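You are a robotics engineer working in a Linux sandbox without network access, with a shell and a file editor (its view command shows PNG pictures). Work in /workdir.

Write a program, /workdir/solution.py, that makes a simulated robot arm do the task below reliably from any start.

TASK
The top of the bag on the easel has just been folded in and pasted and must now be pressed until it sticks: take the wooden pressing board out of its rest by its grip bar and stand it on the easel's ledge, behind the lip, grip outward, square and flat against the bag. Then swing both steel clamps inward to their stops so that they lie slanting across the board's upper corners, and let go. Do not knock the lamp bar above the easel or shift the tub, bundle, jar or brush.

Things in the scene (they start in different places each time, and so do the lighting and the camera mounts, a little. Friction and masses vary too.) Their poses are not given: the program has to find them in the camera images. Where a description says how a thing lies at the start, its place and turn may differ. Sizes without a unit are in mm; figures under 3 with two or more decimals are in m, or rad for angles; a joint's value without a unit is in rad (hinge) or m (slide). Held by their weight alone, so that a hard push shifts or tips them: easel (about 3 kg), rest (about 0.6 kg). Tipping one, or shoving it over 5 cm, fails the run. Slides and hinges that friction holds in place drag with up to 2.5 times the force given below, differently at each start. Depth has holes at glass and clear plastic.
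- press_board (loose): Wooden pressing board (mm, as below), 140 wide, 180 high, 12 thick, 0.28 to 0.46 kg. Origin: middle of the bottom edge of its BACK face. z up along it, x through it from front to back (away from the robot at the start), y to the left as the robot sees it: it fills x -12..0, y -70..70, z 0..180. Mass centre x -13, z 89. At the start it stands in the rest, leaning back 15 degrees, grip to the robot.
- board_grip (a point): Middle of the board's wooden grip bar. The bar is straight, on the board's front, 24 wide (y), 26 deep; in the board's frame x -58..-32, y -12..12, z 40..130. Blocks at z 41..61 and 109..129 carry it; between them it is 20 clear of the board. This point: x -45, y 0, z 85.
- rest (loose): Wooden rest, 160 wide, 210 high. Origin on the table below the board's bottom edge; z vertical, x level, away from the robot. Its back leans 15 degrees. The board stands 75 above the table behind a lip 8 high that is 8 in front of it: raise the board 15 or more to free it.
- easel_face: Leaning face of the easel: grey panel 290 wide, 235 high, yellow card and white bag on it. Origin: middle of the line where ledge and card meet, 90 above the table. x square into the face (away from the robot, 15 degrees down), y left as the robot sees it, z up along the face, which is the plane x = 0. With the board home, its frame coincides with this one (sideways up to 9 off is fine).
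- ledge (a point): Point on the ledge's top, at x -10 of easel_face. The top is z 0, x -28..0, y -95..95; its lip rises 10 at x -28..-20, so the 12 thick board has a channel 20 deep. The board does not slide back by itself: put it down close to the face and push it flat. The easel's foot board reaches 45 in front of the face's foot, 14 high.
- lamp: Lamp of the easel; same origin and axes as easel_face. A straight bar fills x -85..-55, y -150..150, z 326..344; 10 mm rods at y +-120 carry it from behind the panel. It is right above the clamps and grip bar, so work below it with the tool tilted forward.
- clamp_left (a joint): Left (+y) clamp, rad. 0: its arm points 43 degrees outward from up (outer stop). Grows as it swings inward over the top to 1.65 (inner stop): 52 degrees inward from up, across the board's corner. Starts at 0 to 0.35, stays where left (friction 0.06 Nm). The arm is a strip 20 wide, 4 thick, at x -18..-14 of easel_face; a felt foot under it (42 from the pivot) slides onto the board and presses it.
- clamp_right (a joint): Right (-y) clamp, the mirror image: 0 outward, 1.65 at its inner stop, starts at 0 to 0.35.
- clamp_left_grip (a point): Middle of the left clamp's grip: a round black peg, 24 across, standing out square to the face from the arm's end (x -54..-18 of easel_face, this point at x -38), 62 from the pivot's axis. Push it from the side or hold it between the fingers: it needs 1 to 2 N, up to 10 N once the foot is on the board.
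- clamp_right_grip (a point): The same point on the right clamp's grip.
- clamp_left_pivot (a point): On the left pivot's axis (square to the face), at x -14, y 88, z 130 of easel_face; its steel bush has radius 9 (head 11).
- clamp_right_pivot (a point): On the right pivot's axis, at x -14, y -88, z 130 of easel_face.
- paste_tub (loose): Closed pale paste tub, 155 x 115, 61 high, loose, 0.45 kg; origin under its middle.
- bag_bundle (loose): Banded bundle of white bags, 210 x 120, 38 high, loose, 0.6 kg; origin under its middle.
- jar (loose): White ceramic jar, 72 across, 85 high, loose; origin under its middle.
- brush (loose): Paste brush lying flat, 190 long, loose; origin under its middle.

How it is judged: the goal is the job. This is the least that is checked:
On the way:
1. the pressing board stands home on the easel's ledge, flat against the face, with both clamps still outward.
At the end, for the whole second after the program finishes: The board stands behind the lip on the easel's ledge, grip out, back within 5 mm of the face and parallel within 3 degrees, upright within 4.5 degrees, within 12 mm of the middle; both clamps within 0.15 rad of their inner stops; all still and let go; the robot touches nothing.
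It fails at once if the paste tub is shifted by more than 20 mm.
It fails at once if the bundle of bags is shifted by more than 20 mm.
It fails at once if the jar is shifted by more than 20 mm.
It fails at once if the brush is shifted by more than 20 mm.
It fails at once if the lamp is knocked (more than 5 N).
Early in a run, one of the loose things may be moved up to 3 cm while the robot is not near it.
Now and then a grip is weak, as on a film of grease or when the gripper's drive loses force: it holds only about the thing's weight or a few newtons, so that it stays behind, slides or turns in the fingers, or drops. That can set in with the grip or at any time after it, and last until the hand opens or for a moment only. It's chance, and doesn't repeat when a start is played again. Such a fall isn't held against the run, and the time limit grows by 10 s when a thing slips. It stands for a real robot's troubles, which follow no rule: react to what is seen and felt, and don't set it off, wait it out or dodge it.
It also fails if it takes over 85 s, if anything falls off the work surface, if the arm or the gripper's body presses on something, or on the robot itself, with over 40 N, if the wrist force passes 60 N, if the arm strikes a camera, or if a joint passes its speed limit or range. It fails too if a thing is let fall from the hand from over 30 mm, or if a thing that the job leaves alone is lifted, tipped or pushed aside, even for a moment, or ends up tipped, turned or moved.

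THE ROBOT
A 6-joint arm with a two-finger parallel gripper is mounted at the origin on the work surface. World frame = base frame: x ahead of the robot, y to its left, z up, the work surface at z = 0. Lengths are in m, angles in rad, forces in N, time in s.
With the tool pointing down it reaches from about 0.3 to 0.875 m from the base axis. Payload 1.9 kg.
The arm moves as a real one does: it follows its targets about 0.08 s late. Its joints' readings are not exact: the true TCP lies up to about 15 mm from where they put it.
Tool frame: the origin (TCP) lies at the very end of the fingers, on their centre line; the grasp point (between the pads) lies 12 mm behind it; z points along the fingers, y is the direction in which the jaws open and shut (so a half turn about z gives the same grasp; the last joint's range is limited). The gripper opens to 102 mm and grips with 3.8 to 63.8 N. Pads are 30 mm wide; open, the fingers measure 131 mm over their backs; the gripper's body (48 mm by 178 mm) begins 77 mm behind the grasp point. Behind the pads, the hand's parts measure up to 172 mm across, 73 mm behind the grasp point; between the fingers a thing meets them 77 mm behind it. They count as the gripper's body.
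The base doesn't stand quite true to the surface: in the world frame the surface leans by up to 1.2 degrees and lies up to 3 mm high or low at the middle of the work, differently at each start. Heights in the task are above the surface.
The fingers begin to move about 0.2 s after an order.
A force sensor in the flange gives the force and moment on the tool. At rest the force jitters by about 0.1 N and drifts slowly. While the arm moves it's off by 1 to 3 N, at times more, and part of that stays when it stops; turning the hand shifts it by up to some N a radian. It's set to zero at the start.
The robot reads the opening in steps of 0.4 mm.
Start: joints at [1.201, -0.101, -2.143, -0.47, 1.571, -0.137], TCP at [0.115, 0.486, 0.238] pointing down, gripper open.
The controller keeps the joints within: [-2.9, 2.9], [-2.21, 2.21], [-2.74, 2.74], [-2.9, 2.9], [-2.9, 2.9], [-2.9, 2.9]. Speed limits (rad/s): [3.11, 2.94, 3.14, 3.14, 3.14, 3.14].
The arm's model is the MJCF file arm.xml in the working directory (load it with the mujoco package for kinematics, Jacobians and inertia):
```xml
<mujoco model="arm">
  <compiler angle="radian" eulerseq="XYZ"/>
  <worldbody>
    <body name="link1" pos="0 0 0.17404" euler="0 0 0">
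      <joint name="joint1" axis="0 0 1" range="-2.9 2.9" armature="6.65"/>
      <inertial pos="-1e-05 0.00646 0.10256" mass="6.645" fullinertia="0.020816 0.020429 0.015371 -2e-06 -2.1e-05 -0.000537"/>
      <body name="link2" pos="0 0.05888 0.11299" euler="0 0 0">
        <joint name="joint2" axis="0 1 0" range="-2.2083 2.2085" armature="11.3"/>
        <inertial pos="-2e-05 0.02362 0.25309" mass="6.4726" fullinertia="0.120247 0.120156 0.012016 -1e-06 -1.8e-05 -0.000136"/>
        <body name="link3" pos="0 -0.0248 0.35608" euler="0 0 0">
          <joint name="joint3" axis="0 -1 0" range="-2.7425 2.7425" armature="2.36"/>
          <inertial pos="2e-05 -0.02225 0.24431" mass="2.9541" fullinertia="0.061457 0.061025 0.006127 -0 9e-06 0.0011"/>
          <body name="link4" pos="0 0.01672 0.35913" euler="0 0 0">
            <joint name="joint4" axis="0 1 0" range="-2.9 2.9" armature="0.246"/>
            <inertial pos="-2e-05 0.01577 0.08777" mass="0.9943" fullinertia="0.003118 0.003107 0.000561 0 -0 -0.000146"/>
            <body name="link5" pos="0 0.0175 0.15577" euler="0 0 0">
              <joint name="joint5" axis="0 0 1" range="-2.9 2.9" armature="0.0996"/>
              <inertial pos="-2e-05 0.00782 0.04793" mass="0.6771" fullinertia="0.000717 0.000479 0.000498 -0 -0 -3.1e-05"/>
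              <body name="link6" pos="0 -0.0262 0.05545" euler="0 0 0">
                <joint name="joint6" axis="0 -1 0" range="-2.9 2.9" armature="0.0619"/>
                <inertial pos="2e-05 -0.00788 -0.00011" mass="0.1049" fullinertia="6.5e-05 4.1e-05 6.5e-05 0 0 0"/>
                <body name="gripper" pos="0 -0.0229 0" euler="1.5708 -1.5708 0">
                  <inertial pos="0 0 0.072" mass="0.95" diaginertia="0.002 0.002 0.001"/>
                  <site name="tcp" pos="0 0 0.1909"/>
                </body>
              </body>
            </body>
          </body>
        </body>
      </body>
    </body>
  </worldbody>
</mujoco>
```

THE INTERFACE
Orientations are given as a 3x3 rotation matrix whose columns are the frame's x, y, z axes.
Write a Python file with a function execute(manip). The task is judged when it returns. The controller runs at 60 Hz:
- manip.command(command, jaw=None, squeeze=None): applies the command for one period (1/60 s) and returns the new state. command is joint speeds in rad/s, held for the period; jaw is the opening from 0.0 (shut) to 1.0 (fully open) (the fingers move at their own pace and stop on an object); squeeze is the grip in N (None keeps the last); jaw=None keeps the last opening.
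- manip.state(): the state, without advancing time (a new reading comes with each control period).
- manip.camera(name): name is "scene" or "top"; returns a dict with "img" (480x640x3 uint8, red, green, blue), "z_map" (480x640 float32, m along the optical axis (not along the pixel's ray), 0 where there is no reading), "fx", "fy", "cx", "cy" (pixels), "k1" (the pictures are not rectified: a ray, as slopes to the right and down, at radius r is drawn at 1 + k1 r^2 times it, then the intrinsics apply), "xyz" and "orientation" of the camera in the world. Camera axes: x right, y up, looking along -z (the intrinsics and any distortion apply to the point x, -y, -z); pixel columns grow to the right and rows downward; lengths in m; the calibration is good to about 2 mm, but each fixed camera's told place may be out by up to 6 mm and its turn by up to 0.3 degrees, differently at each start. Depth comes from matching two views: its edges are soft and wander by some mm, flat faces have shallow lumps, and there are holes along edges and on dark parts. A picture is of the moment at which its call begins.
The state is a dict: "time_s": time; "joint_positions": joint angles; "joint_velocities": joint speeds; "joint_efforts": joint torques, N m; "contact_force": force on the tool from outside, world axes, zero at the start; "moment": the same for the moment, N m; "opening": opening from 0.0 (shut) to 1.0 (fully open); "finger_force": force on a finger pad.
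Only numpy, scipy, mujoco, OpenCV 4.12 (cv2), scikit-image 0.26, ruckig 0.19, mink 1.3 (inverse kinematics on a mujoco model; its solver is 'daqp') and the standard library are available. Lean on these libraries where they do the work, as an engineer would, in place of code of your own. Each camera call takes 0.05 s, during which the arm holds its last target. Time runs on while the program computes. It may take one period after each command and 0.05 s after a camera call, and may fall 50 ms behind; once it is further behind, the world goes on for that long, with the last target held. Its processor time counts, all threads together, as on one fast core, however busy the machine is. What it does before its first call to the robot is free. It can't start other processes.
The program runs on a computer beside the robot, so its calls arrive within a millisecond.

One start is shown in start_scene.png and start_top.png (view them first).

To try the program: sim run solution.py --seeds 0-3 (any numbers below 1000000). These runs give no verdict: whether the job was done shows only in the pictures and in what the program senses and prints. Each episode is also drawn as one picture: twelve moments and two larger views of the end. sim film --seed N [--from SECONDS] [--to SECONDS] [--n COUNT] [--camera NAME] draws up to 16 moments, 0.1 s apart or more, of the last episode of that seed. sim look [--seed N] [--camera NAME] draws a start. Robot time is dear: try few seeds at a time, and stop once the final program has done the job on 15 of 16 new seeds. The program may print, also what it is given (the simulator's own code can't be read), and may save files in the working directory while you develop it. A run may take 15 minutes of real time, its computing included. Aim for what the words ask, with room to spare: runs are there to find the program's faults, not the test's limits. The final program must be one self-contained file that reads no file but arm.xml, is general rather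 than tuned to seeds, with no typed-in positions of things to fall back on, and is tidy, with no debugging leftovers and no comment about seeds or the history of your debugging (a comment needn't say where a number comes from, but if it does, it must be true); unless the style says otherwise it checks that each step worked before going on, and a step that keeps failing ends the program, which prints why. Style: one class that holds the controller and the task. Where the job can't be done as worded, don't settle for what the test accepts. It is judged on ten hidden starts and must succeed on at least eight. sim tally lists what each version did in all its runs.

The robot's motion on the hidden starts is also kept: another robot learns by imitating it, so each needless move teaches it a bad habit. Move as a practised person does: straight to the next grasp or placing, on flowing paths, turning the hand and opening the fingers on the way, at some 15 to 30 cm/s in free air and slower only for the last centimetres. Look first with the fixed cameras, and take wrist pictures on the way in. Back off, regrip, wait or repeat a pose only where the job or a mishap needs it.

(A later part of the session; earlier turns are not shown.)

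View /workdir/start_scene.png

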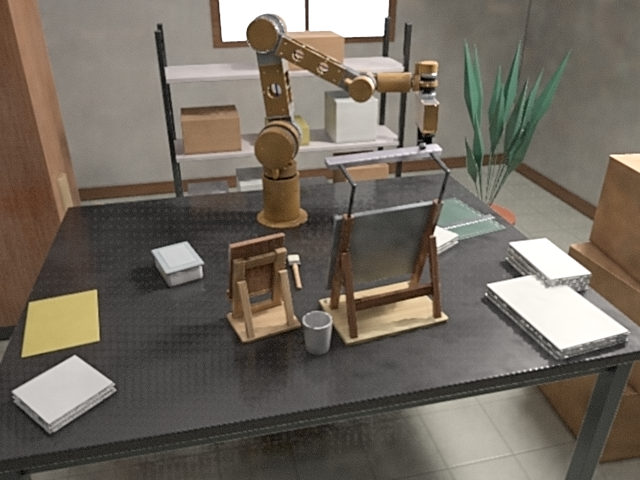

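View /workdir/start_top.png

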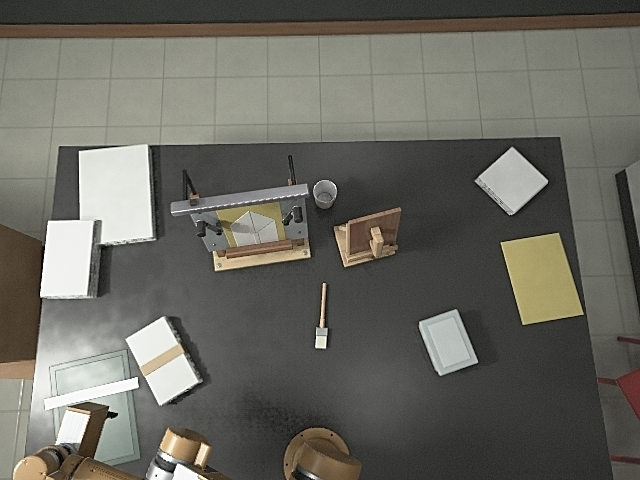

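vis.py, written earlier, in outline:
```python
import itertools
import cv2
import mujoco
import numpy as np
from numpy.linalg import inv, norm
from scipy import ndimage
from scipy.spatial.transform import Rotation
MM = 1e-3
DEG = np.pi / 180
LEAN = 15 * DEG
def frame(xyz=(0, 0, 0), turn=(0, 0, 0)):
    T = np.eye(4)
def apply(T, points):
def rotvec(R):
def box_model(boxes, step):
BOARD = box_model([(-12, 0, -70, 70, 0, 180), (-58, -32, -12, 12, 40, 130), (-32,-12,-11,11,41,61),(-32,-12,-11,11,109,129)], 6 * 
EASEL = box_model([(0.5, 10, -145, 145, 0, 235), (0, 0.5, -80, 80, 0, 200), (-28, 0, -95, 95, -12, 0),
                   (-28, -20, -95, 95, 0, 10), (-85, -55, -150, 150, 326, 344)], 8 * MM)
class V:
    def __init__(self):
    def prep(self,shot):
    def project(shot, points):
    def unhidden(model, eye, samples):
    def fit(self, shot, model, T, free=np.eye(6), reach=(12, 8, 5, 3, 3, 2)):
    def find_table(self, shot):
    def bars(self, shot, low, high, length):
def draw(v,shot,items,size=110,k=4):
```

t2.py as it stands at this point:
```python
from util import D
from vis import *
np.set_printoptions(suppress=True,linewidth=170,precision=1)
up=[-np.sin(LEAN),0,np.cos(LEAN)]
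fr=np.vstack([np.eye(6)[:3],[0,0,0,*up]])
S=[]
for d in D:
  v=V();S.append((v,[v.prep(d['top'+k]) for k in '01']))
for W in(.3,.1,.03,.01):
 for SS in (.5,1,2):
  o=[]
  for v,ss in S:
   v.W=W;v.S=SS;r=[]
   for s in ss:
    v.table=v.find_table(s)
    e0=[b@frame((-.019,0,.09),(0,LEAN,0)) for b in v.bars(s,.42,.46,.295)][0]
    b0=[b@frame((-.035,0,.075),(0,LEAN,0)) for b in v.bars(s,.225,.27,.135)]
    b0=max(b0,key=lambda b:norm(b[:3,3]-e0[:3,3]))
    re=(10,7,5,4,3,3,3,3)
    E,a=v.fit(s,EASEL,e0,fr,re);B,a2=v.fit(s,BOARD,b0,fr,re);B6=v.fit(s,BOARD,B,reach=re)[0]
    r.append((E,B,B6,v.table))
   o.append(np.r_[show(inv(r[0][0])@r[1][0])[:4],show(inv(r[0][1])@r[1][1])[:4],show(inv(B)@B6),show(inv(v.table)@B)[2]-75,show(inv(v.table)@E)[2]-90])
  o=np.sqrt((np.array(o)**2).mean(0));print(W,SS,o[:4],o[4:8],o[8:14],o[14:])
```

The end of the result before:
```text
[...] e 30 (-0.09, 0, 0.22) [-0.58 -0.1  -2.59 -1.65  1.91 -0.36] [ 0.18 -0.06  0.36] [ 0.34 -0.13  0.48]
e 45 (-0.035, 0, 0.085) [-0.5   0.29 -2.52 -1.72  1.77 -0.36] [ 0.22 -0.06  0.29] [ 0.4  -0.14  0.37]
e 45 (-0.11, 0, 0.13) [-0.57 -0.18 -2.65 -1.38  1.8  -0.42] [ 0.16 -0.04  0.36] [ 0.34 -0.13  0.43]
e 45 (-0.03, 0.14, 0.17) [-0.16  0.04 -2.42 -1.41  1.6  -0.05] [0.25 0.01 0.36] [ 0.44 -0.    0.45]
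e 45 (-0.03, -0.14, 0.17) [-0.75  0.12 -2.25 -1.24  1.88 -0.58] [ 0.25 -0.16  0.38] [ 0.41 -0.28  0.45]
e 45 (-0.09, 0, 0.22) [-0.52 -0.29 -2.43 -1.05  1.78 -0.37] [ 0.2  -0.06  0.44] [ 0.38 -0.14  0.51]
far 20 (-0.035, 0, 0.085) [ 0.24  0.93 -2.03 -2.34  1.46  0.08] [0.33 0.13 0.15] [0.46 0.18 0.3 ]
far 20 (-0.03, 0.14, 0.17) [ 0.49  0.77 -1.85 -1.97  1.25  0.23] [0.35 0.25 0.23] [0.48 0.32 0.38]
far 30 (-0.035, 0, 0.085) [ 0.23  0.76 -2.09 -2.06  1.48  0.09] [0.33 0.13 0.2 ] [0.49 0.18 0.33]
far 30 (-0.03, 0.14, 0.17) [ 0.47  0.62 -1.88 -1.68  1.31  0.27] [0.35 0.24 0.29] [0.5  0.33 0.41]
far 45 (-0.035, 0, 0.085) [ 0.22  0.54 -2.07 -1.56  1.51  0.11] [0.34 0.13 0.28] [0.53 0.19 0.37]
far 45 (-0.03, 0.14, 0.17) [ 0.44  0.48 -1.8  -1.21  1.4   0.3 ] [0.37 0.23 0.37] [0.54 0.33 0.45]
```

```bash
cd /workdir; sed -i 's/b0=max(b0,key=lambda b:norm(b\[:3,3\]-e0\[:3,3\]))/b0=max(b0,key=lambda b:v.fit(s,BOARD,b,fr,(5,))[1][1])/' t2.py; OMP_NUM_THREADS=1 python t2.py
cat > probe.py <<'E'
import sys,pickle,time;sys.path.insert(0,'/workdir')
from vis import *
V.W=.1;V.S=1
m=mujoco.MjModel.from_xml_path('arm.xml');d=mujoco.MjData(m)
def fk(q):
    d.qpos[:]=q;mujoco.mj_kinematics(m,d);mujoco.mj_comPos(m,d);T=np.eye(4);T[:3,:3]=d.site_xmat[0].reshape(3,3);T[:3,3]=d.site_xpos[0];return T
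def ik(T,q):
    for i in range(40):
        C=fk(q);e=np.r_[T[:3,3]-C[:3,3],rotvec(T[:3,:3]@C[:3,:3].T)];J=np.zeros((6,6));mujoco.mj_jacSite(m,d,J[:3],J[3:],0)
        q=q+.3*np.linalg.solve(J.T@J+1e-4*np.eye(6),J.T@e)
    return q
def execute(manip):
    v=V();s=v.prep(manip.camera('top'));v.table=v.find_table(s)
    fr=np.vstack([np.eye(6)[:3],[0,0,0,-np.sin(LEAN),0,np.cos(LEAN)]])
    E=v.fit(s,EASEL,[b@frame((-.019,0,.09),(0,LEAN,0)) for b in v.bars(s,.42,.46,.295)][0],fr)[0]
    B=max((v.fit(s,BOARD,b@frame((-.035,0,.075),(0,LEAN,0)),fr) for b in v.bars(s,.225,.27,.135)),key=lambda r:r[1][1])[0]
    q=manip.state()['joint_positions'].copy();log=[];shots=[]
    for F,p,th,jaw,n in((B,(-.085,0,.125),40,.7,150),(E,(-.085,0,.125),40,.7,100),(E,(-.1,0,.22),30,0,70)):
        q1=ik(F@frame(p,(0,(90+th)*DEG,0))@frame(turn=(0,0,np.pi)),np.array([0,.3,-2.4,-1.7,1.57,0]));q0=q
        for i in range(1,n+31):
            t=min(1,i/n);qn=q0+(q1-q0)*t**3*(10-15*t+6*t*t);st=manip.command((qn-q)*60,jaw);q=qn;log.append((q,st))
        print(q-st['joint_positions'],st['contact_force'],st['moment'],st['opening'])
        shots.append((fk(st['joint_positions']),st,manip.camera('top'),manip.camera('scene')))
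    pickle.dump((E,B,log,shots),open('/workdir/data/p_%d.pkl'%time.time_ns(),'wb'))
E
sim run probe.py --seeds 0;sim run probe.py --seeds 1; sim run probe.py --seeds 5
```

```text
0.3 0.5 [0.5 0.3 0.5 0.2] [0.5 0.2 1.  0.9] [1.  1.9 1.5 0.2 0.5 1. ] [1.8 1.6]
0.3 1 [0.5 0.2 0.4 0.2] [0.5 0.2 0.9 0.9] [1.  1.9 1.5 0.2 0.5 1.1] [1.8 1.6]
0.3 2 [0.5 0.2 0.4 0.2] [0.5 0.4 1.  0.9] [1.  2.1 1.6 0.2 0.5 1.2] [1.9 1.6]
0.1 0.5 [0.4 0.2 0.6 0.2] [0.5 0.3 1.  0.7] [1.5 1.8 2.  0.3 0.8 1. ] [1.9 1.6]
0.1 1 [0.4 0.2 0.7 0.2] [0.6 0.3 1.  0.7] [1.5 1.9 2.  0.3 0.8 1. ] [1.9 1.6]
0.1 2 [0.4 0.2 0.6 0.2] [0.5 0.2 1.  0.8] [1.5 2.3 2.  0.3 0.8 1.2] [2.  1.7]
0.03 0.5 [0.4 0.2 0.7 0.1] [0.5 0.2 1.  0.4] [2.1 1.9 2.4 0.5 1.1 1. ] [2.1 1.7]
0.03 1 [0.4 0.2 0.7 0.1] [0.5 0.2 1.  0.4] [2.1 1.9 2.4 0.5 1.1 1. ] [2.1 1.7]
0.03 2 [0.4 0.2 0.7 0.1] [0.5 0.2 0.9 0.4] [2.  2.4 2.3 0.6 1.  1.2] [2.2 1.7]
0.01 0.5 [0.4 0.2 0.9 0.1] [0.5 0.2 0.8 0.2] [2.3 1.9 2.4 0.6 1.2 1. ] [2.4 2. ]
0.01 1 [0.4 0.2 0.9 0.1] [0.5 0.1 0.8 0.3] [2.3 2.  2.4 0.7 1.2 1. ] [2.4 1.9]
0.01 2 [0.4 0.2 0.8 0.1] [0.5 0.2 0.8 0.2] [2.2 2.5 2.4 0.8 1.2 1.3] [2.5 2. ]
seed 0: ran (8.48 s)
  peaks (forces smoothed over 0.04 s; joint_speed as a share of its limit): {'wrist_N': 28.07, 'joint_speed': 0.48}
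  printed:
    [-3.18339966e-04  5.20071722e-04 -7.96469142e-04  5.95552273e-04
      1.57771966e-05 -2.49119413e-05] [ 7.28798165 -9.31371994  4.96687609] [-0.16184425  0.19165911 -0.26295115] 0.7013338564142801
    [ 2.23083499e-04  2.86137847e-04 -5.12113433e-04 -8.57134043e-05
      1.62116085e-04  1.03747883e-04] [  4.48386093 -13.69078387   1.95810627] [-0.80334164  0.84657464 -0.61084811] 0.7013338564142801
    [ 2.38431970e-05  2.91971553e-04 -7.73301702e-04  5.32817254e-04
      2.28681967e-05 -6.25247764e-06] [ 5.47600055 -9.24483195  6.34993372] [-0.10923011  0.31376089 -0.27006789] 0.0034719497842291094
seed 0 drawn, picture: /workdir/pics/film_9_0.png
1 run
seed 1: ran (8.48 s)
  peaks (forces smoothed over 0.04 s; joint_speed as a share of its limit): {'wrist_N': 0.78, 'joint_speed': 0.37}
  printed:
    [-5.48993574e-04  6.23782236e-04 -8.66575805e-04  6.19246597e-04
      3.99909957e-05 -1.79207614e-05] [-11.1950747    2.6658076   -3.62942725] [ 0.1268922   0.4771599  -0.04992061] 0.7013338564142801
    [-5.48024355e-04  3.07301259e-04 -7.04022828e-04  7.14947841e-04
      3.91756190e-05  3.88563980e-05] [-8.71598752 -0.20513354 -2.33039413] [-0.06997437  0.48713226 -0.01037902] 0.7013338564142801
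    [ 3.27139850e-05  2.71004882e-04 -6.83678727e-04  4.79872811e-04
     -8.46961082e-06  7.62334474e-06] [-8.53335329e+00  7.91322253e-03 -4.14843586e+00] [-0.08918123  0.59510513 -0.0176305 ] 0.0034719497842291094
seed 1 drawn, picture: /workdir/pics/film_10_1.png
1 run
seed 5: ran (8.48 s)
  peaks (forces smoothed over 0.04 s; joint_speed as a share of its limit): {'wrist_N': 26.89, 'joint_speed': 0.53}
  printed:
    [-5.20807575e-04  2.21136058e-04 -8.68780788e-04  6.28582810e-04
     -2.94069982e-05 -6.00749290e-05] [-0.10228494 -1.98661255  0.55486995] [-0.02273492  0.48233667 -0.02406189] 0.7013338564142801
    [-4.38093184e-04 -1.01119311e-04 -6.15527120e-04  1.49974422e-03
      3.53055525e-04  2.38162154e-05] [-0.03834312 -0.78468884  0.34511129] [0.09767204 0.57583717 0.03974816] 0.7013338564142801
    [ 2.18150707e-05 -5.95022575e-05 -7.56371045e-04  4.67821585e-04
     -3.77424515e-05 -3.87490047e-05] [-0.91545026 -2.46370762 -0.41727606] [-0.10303125  0.6957924  -0.03489036] 0.0034719497842291094
seed 5 drawn, picture: /workdir/pics/film_11_5.png
1 run
```

View /workdir/pics/film_9_0.png

```bash
cd /workdir; cat > t3.py <<'E'
from vis import *
import pickle,glob
np.set_printoptions(suppress=True,linewidth=170,precision=2)
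rows=[]
for f in sorted(glob.glob('data/p_*')):
    E,B,log,shots=pickle.load(open(f,'rb'));row=[]
    for q,st in log[::14]:print(round(st['time_s'],2),st['contact_force'],st['moment'],(q-st['joint_positions'])[0].round(3),st['joint_velocities'][0].round(2),round(st['opening'],2))
    print()
    for T,st,s,s2 in shots:
        c=V.project(s,apply(T,[0,0,-.05]))[0].astype(int)-60
        im=cv2.resize(s['img'][c[1]:c[1]+120,c[0]:c[0]+120,::-1],None,fx=5,fy=5,interpolation=cv2.INTER_CUBIC)
        for p in V.project(s,apply(T,[[0,0,0],[0,.051*st['opening'],0],[0,-.051*st['opening'],0],[.024,.089,-.089],[.024,-.089,-.089],[-.024,.089,-.089],[-.024,-.089,-.089]]))[0]:cv2.circle(im,tuple(np.rint((p-c+.5)*5-.5).astype(int).tolist()),2,(0,255,0),-1)
        row.append(im)
    rows.append(np.hstack(row))
cv2.imwrite('pics/a.png',np.vstack(rows))
E
python t3.py
```

View /workdir/pics/a.png

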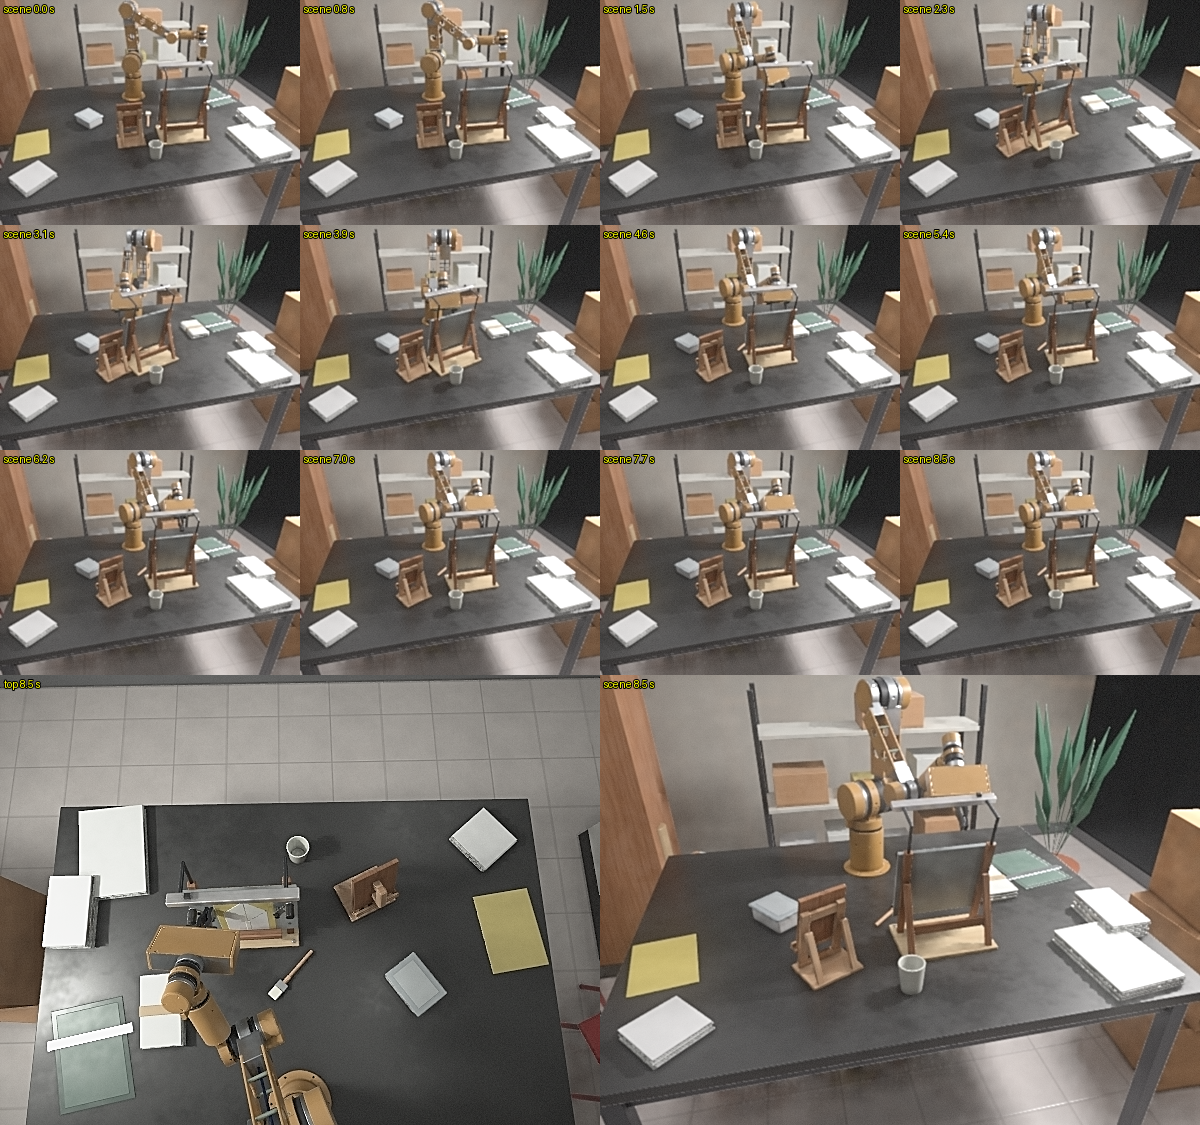

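```text
0.07 [ 0.04  0.14 -0.12] [ 0.   -0.    0.02] -0.0 -0.0 1.0
0.3 [-1.58 -0.62  0.45] [-0.02  0.07  0.01] -0.01 -0.08 0.94
0.53 [-0.81  1.44 -1.7 ] [0.02 0.04 0.01] -0.033 -0.37 0.7
0.77 [-2.24  0.32  3.07] [ 0.01  0.04 -0.01] -0.06 -0.72 0.7
1.0 [ 2.38  0.39 -0.08] [-0.05  0.   -0.01] -0.082 -1.03 0.7
1.23 [ 4.96 -0.68  1.58] [-0.15 -0.05 -0.06] -0.093 -1.22 0.7
1.47 [ 6.74 -3.88  2.43] [-0.22 -0.01 -0.13] -0.092 -1.24 0.7
1.7 [ 7.03 -8.19  2.83] [-0.5   0.09 -0.29] -0.081 -1.1 0.7
1.93 [ 8.46 -6.95  5.13] [-0.03  0.21 -0.09] -0.055 -0.82 0.7
2.17 [ 5.83 -9.18  4.63] [-0.23  0.2  -0.27] -0.026 -0.45 0.7
2.4 [ 6.26 -9.28  4.6 ] [-0.18  0.24 -0.26] -0.004 -0.12 0.7
2.63 [ 6.9  -9.19  5.33] [-0.17  0.2  -0.25] -0.0 -0.0 0.7
2.87 [ 6.84 -9.42  5.24] [-0.18  0.19 -0.27] -0.0 -0.0 0.7
3.2 [ 7.22 -9.34  5.05] [-0.17  0.19 -0.26] -0.0 0.0 0.7
3.43 [  5.65 -10.19   5.62] [-0.23  0.25 -0.3 ] 0.019 0.17 0.7
3.67 [  5.57 -10.39   5.23] [-0.21  0.22 -0.28] 0.049 0.57 0.7
3.9 [  5.73 -13.02   3.86] [-0.59  0.36 -0.52] 0.071 0.88 0.7
4.13 [ 13.9  -31.1    2.59] [-3.73 -0.92 -2.6 ] 0.07 0.9 0.7
4.37 [  5.4  -13.68   6.32] [-0.87 -0.07 -0.87] 0.048 0.71 0.7
4.6 [  9.53 -14.92   3.88] [-1.08  0.03 -1.06] 0.016 0.32 0.7
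4.83 [  7.63 -14.6    1.41] [-0.98  0.46 -0.86] -0.0 -0.0 0.7
5.07 [  5.26 -13.34   2.28] [-0.75  0.69 -0.61] 0.0 -0.0 0.7
5.3 [  4.74 -13.46   1.88] [-0.81  0.82 -0.62] 0.0 0.0 0.7
5.63 [ 5.41 -8.76  4.39] [-0.13  0.28 -0.21] 0.001 0.0 0.69
5.87 [  6.82 -10.62   5.73] [-0.16  0.23 -0.29] 0.003 0.03 0.1
6.1 [ 6.18 -8.64  6.67] [-0.14  0.28 -0.28] 0.003 0.04 0.0
6.33 [  5.2  -10.16   7.28] [-0.13  0.28 -0.3 ] 0.001 0.02 0.0
6.57 [  4.88 -10.03   6.39] [-0.13  0.32 -0.3 ] 0.0 0.0 0.0
6.8 [ 5.27 -9.14  6.74] [-0.1   0.32 -0.27] 0.0 -0.0 0.0
7.03 [ 5.35 -9.46  6.51] [-0.11  0.32 -0.27] 0.0 0.0 0.0

0.07 [-0.01  0.04 -0.01] [-0.  0.  0.] 0.0 -0.0 1.0
0.3 [-0.28  0.87  0.22] [-0.    0.04  0.  ] -0.006 -0.04 0.94
0.53 [-2.26  1.16  0.89] [-0.01  0.06  0.01] -0.018 -0.2 0.7
0.77 [-1.08  0.94 -0.4 ] [-0.01  0.09  0.01] -0.031 -0.38 0.7
1.0 [-3.31 -1.53  1.47] [-0.03  0.15  0.03] -0.043 -0.54 0.7
1.23 [-5.2   0.14 -0.9 ] [-0.04  0.21  0.04] -0.049 -0.64 0.7
1.47 [-5.39  0.56 -2.8 ] [-0.03  0.28  0.01] -0.048 -0.65 0.7
1.7 [-9.77 -1.15 -2.74] [-0.02  0.35 -0.01] -0.04 -0.57 0.7
1.93 [-7.91  1.53 -3.31] [ 0.03  0.41 -0.06] -0.027 -0.42 0.7
2.17 [-9.82  2.27 -4.3 ] [ 0.08  0.45 -0.08] -0.013 -0.24 0.7
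2.4 [-10.48   2.09  -2.74] [ 0.11  0.47 -0.06] -0.003 -0.06 0.7
2.63 [-11.31   2.62  -3.6 ] [ 0.14  0.46 -0.06] -0.001 0.0 0.7
2.87 [-11.47   2.94  -3.67] [ 0.14  0.47 -0.05] -0.001 -0.0 0.7
3.2 [-11.     2.96  -3.52] [ 0.12  0.48 -0.05] -0.0 -0.0 0.7
3.43 [-10.66   3.01  -2.77] [ 0.16  0.49 -0.04] -0.019 -0.17 0.7
3.67 [-11.5    3.07  -3.58] [ 0.15  0.47 -0.01] -0.049 -0.56 0.7
3.9 [-11.45   2.04  -3.74] [ 0.1   0.43 -0.03] -0.069 -0.87 0.7
4.13 [-8.91  1.29 -2.47] [-0.    0.41 -0.05] -0.068 -0.92 0.7
4.37 [-8.14 -1.03 -0.31] [-0.08  0.44 -0.05] -0.046 -0.7 0.7
4.6 [-8.46 -1.29 -1.93] [-0.13  0.48 -0.05] -0.015 -0.31 0.7
4.83 [-8.61  0.27 -2.48] [-0.06  0.49 -0.  ] 0.001 0.0 0.7
5.07 [-8.91 -0.67 -2.85] [-0.07  0.49 -0.03] -0.0 0.0 0.7
5.3 [-8.69 -0.26 -2.65] [-0.07  0.48 -0.01] -0.001 0.0 0.7
5.63 [-9.08 -0.17 -3.1 ] [-0.06  0.51 -0.03] -0.002 0.0 0.69
5.87 [-8.88 -0.24 -4.26] [-0.06  0.53 -0.03] -0.004 -0.04 0.1
6.1 [-9.77  0.23 -4.59] [-0.06  0.56 -0.02] -0.004 -0.05 0.0
6.33 [-9.68 -0.46 -4.9 ] [-0.07  0.57 -0.04] -0.002 -0.03 0.0
6.57 [-8.66  0.39 -4.52] [-0.08  0.58 -0.01] -0.0 -0.0 0.0
6.8 [-8.61  0.09 -4.74] [-0.08  0.6  -0.01] 0.0 0.0 0.0
7.03 [-8.37  0.08 -4.54] [-0.09  0.61 -0.02] 0.0 -0.0 0.0

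0.07 [-0.02 -0.09  0.21] [0.   0.01 0.  ] -0.0 -0.0 1.0
0.3 [-0.33 -0.57 -0.06] [-0.03  0.01  0.03] -0.005 -0.04 0.94
0.53 [-0.88  0.25 -1.05] [-0.01  0.03  0.01] -0.016 -0.18 0.7
0.77 [-0.35 -0.32 -0.68] [-0.08  0.09  0.04] -0.028 -0.34 0.7
1.0 [-1.84  0.73  2.57] [-0.12  0.13  0.05] -0.038 -0.49 0.7
1.23 [-2.95  0.71  0.95] [-0.06  0.22  0.02] -0.044 -0.58 0.7
1.47 [ 1.01 -0.7  -0.04] [-0.12  0.28  0.04] -0.043 -0.59 0.7
1.7 [-0.56 -0.56  0.05] [-0.08  0.38  0.01] -0.036 -0.52 0.7
1.93 [ 0.89 -1.2   0.02] [-0.08  0.39 -0.04] -0.025 -0.38 0.7
2.17 [ 0.63 -1.29  1.37] [ 0.    0.44 -0.05] -0.011 -0.21 0.7
2.4 [-0.15 -3.06  0.97] [-0.04  0.45 -0.06] -0.003 -0.05 0.7
2.63 [-0.29 -2.1   1.12] [-0.    0.49 -0.03] -0.001 -0.0 0.7
2.87 [-0.14 -2.02  0.75] [-0.02  0.49 -0.03] -0.001 -0.0 0.7
3.2 [-0.08 -2.3   0.65] [-0.02  0.49 -0.03] -0.0 -0.0 0.7
3.43 [-0.97 -1.28  0.38] [0.05 0.5  0.01] -0.023 -0.21 0.7
3.67 [ 0.6   0.01 -0.55] [ 0.05  0.39 -0.02] -0.061 -0.7 0.7
3.9 [ 2.03 -0.01 -1.89] [ 0.02  0.36 -0.02] -0.086 -1.09 0.7
4.13 [ 0.08 -1.6  -0.94] [-0.17  0.38 -0.13] -0.088 -1.17 0.7
4.37 [ 3.   -1.08 -0.41] [0.32 0.6  0.17] -0.058 -0.88 0.7
4.6 [ 0.74  1.16 -2.12] [0.57 0.75 0.37] -0.02 -0.39 0.7
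4.83 [ 0.13  1.49 -2.63] [0.65 0.87 0.38] 0.001 0.0 0.7
5.07 [-0.24 -0.85  0.7 ] [0.05 0.55 0.01] -0.0 0.0 0.7
5.3 [ 0.14 -0.77  0.1 ] [0.1  0.59 0.04] -0.0 0.0 0.7
5.63 [-0.27 -2.7  -0.23] [-0.11  0.51 -0.05] -0.002 0.0 0.69
5.87 [-0.66 -2.12  0.59] [-0.02  0.57 -0.01] -0.005 -0.05 0.1
6.1 [-1.73 -1.61  0.06] [-0.05  0.67  0.  ] -0.004 -0.06 0.0
6.33 [-1.78 -1.57 -0.13] [-0.03  0.66  0.  ] -0.002 -0.03 0.0
6.57 [-1.26 -1.86  0.07] [-0.05  0.67 -0.02] -0.0 -0.0 0.0
6.8 [-1.2  -2.45 -0.25] [-0.11  0.69 -0.04] 0.0 0.0 0.0
7.03 [-1.23 -2.53 -0.32] [-0.1   0.68 -0.04] 0.0 -0.0 0.0
```

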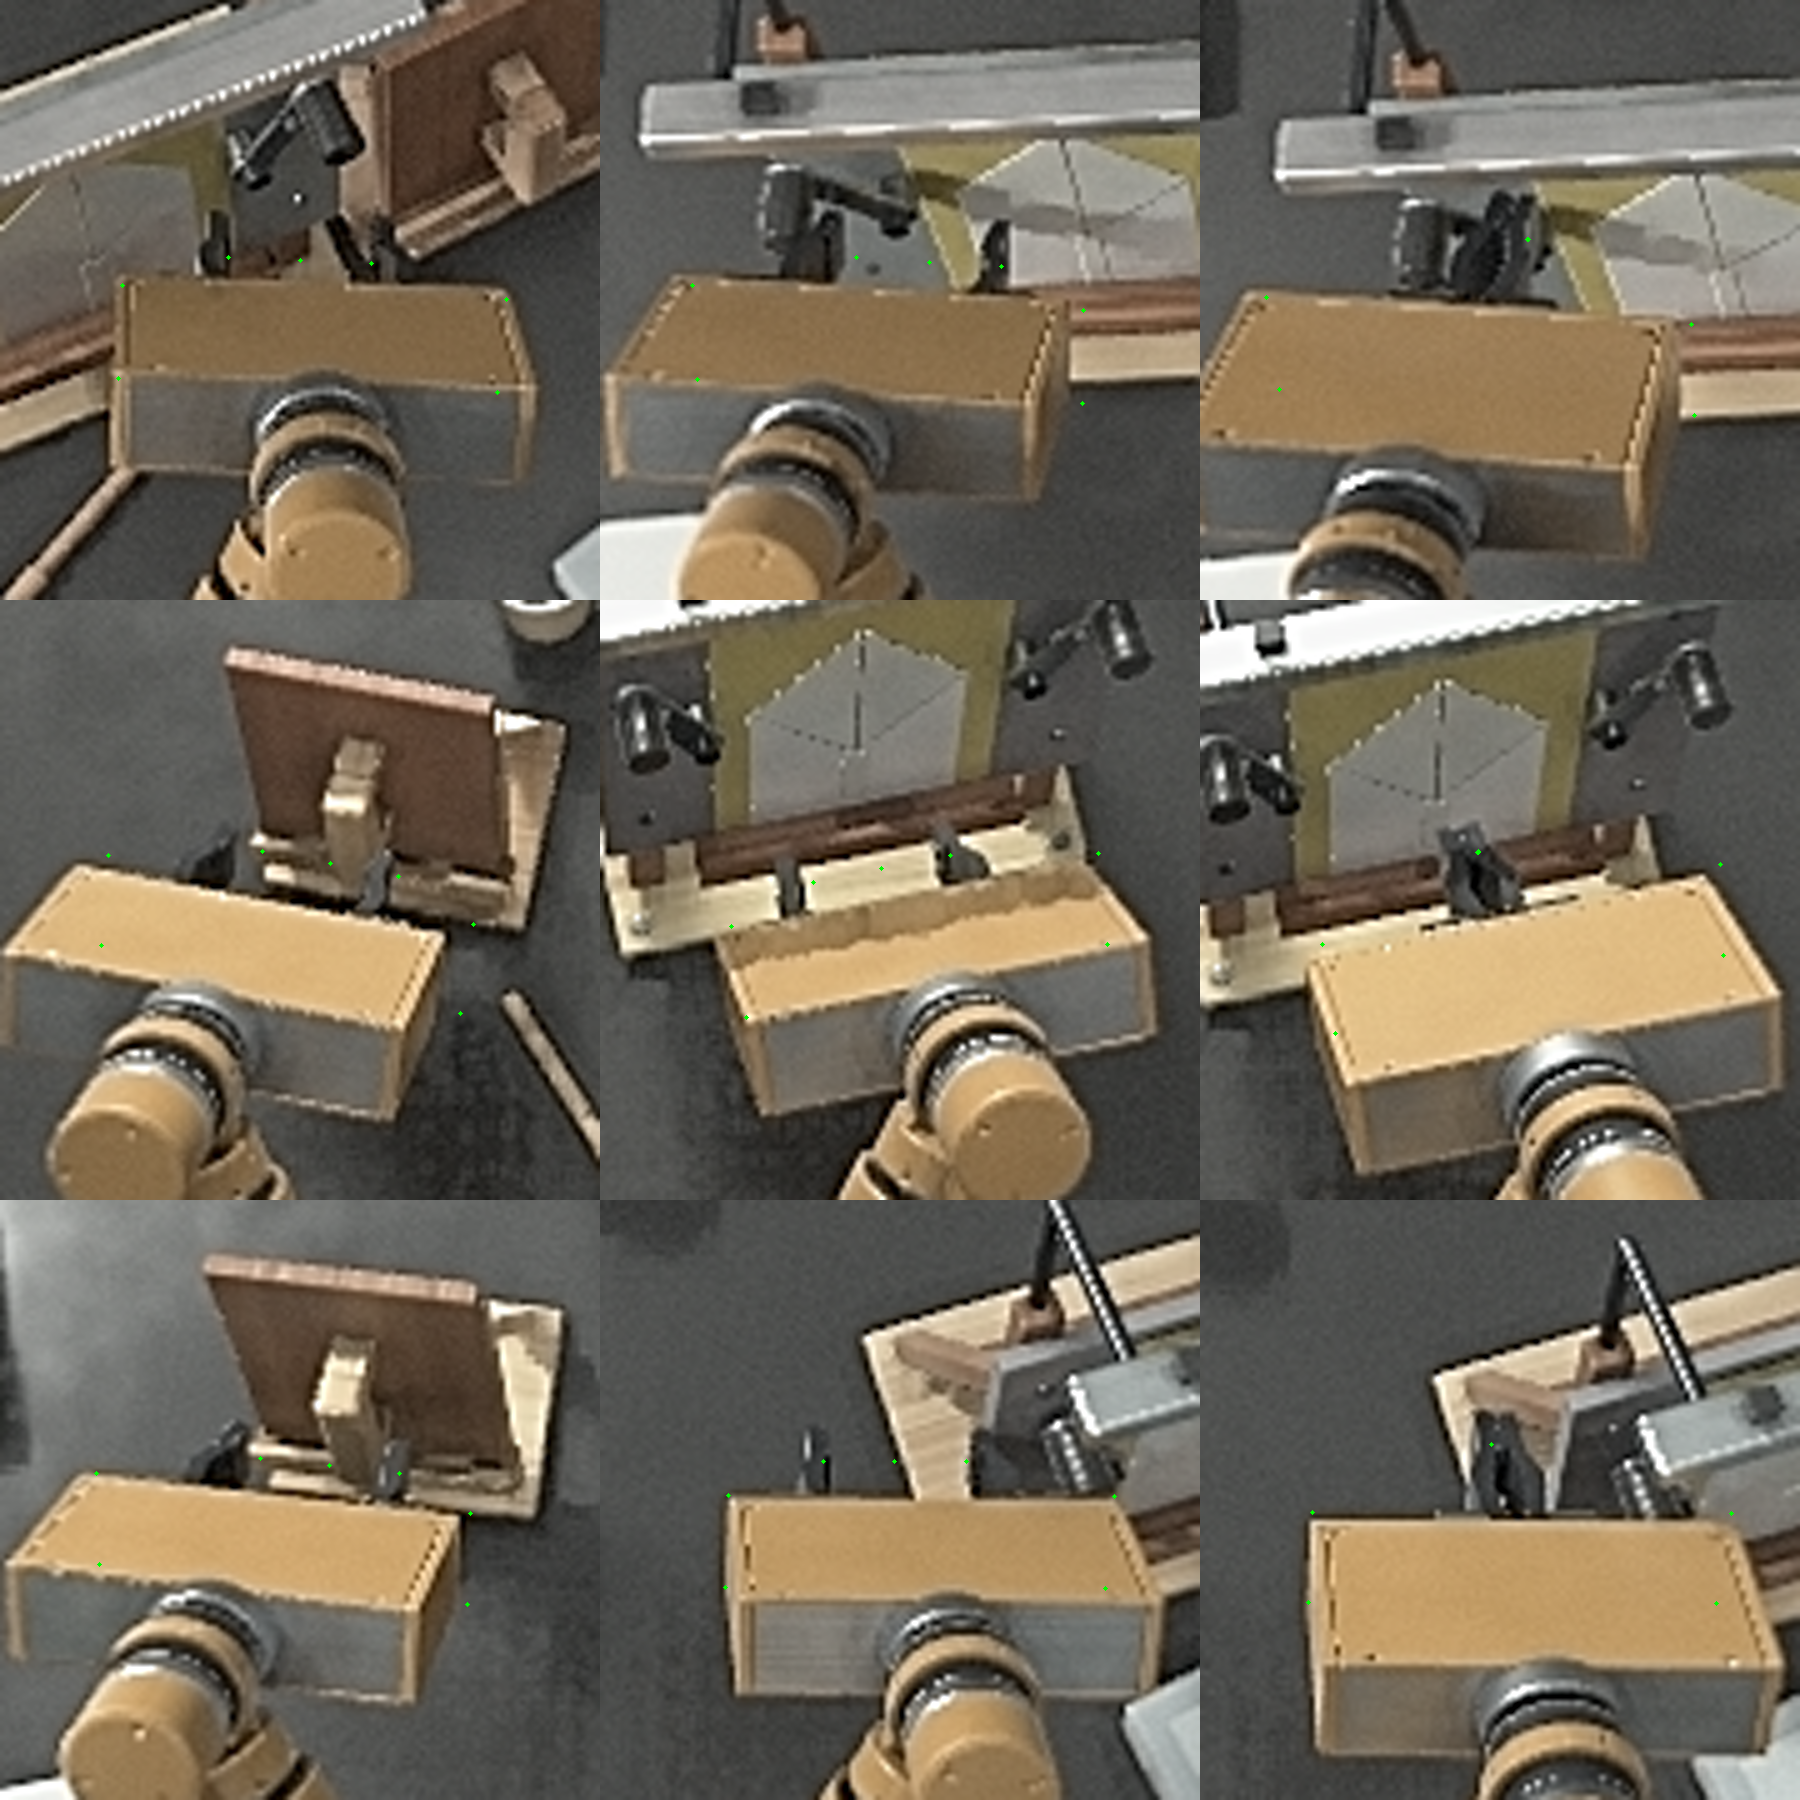

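```bash
cd /workdir; cat > t4.py <<'E'
from vis import *
import pickle,glob
V.W=.1;V.S=1
np.set_printoptions(suppress=True,linewidth=170,precision=1)
rows=[];im=np.full((800,1600,3),60,'u1')
HAND=box_model([(-24,24,-89,89,-165,-89)],.008)
for f in sorted(glob.glob('data/p_*')):
    E,B,log,shots=pickle.load(open(f,'rb'));row=[]
    for T,st,s,s2 in shots:
        v=V();s=v.prep(s)
        H,a=v.fit(s,HAND,T,np.eye(6)[:3],(20,15,10,7,5,4,3,3))
        ed,g,w,ac,_,_=v.dbg;o=[]
        for ax,val,ax2,val2 in((2,-.165,0,.024),(2,-.165,0,-.024),(2,-.089,0,.024),(2,-.089,0,-.024),(1,.089,0,.024),(1,-.089,0,.024),(1,.089,2,-.165),(1,-.089,2,-.165)):
            k=(abs(ed[:,0,ax]-val)<1e-5)&(abs(ed[:,0,ax2]-val2)<1e-5);o.append(np.median(g[k]*np.sign(ac[k,ax]))*1000 if k.any() else np.nan)
        H6=v.fit(s,HAND,H,reach=(4,3,3,3))[0]
        print((H-T)[:3,3]*1000,show(inv(T)@H6),np.array(a),np.array(o))
        row.append(draw(v,s,[(HAND,H)],90,4))
        for ss,cc in((s,(255,255,255)),):
          q=apply(inv(H6),ss['cloud'].reshape(-1,3))*1000;q=q[(abs(q[:,0])<60)&(abs(q[:,1])<100)&(q[:,2]<10)&(q[:,2]>-190)]
          for p in q:
            im[int(50-p[2]*3.5),int(300+p[0]*3.5)]=cc;im[int(50-p[2]*3.5),int(1000+p[1]*3.5)]=cc
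    rows.append(np.hstack(row))
cv2.rectangle(im,(300-84,50+311),(384,50+577),(0,0,255));cv2.rectangle(im,(1000-311,50+311),(1311,50+577),(0,0,255))
cv2.imwrite('pics/a.png',np.vstack(rows+[im[:,:1440]]))
E
python t4.py
```

View /workdir/pics/a.png

```text
[-8.2  3.1 32.2] [ 21.5  -1.6 -30.3  -0.3   4.3  -0.7] [  1. 239.] [-1.8 -0.3  4.3  nan -0.   0.1 -0.2  0.1]
[-8.7  3.3 33.2] [ 14.1  -2.3 -32.2  -0.3   1.   -0.2] [  1. 280.] [-0.8  0.7  4.7  nan -4.1  0.2 -0.3 -0.1]
[-13.5   3.6  30.5] [ 18.9  -3.6 -30.8  -0.    3.1   0.5] [  1. 271.] [-2.   1.6  0.6  nan -1.2  0.7  0.7  0.7]
[-17.1  13.6  29.3] [  6.9 -10.4 -34.5   0.5   2.9   0.5] [  1. 263.] [-1.6  0.6  5.   nan  0.4 -0.2  0.3 -0.6]
[-17.1   7.4  28.7] [ 11.4  -8.8 -31.3  -0.7   3.3  -0.7] [  0.9 250. ] [-0.7  0.4  0.   nan  0.4 -0.2 -0.2 -3.6]
[-21.    7.   25.2] [  7.4 -10.1 -31.   -0.7   1.7  -0.1] [  0.9 252. ] [-0.9  0.2  2.2  nan  0.4 -0.2 -0.5 -2.7]
[-13.7   5.4  26.3] [ 10.1  -3.4 -29.    0.6   2.8   0.2] [  1. 272.] [-1.6  0.8  5.1  nan  0.8 -0.7  0.3 -0.5]
[-13.8   2.9  25.3] [ 10.7   0.3 -27.8  -0.6   3.1  -1.1] [  1. 260.] [-1.1  0.3  5.   nan  0.9 -3.5  1.1 -1.1]
[-18.5   3.8  22.8] [  8.2  -1.3 -28.7  -0.5   2.3  -0.6] [  1. 261.] [-1.1  0.8  1.5  nan  1.  -2.9  0.8 -1.8]
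```

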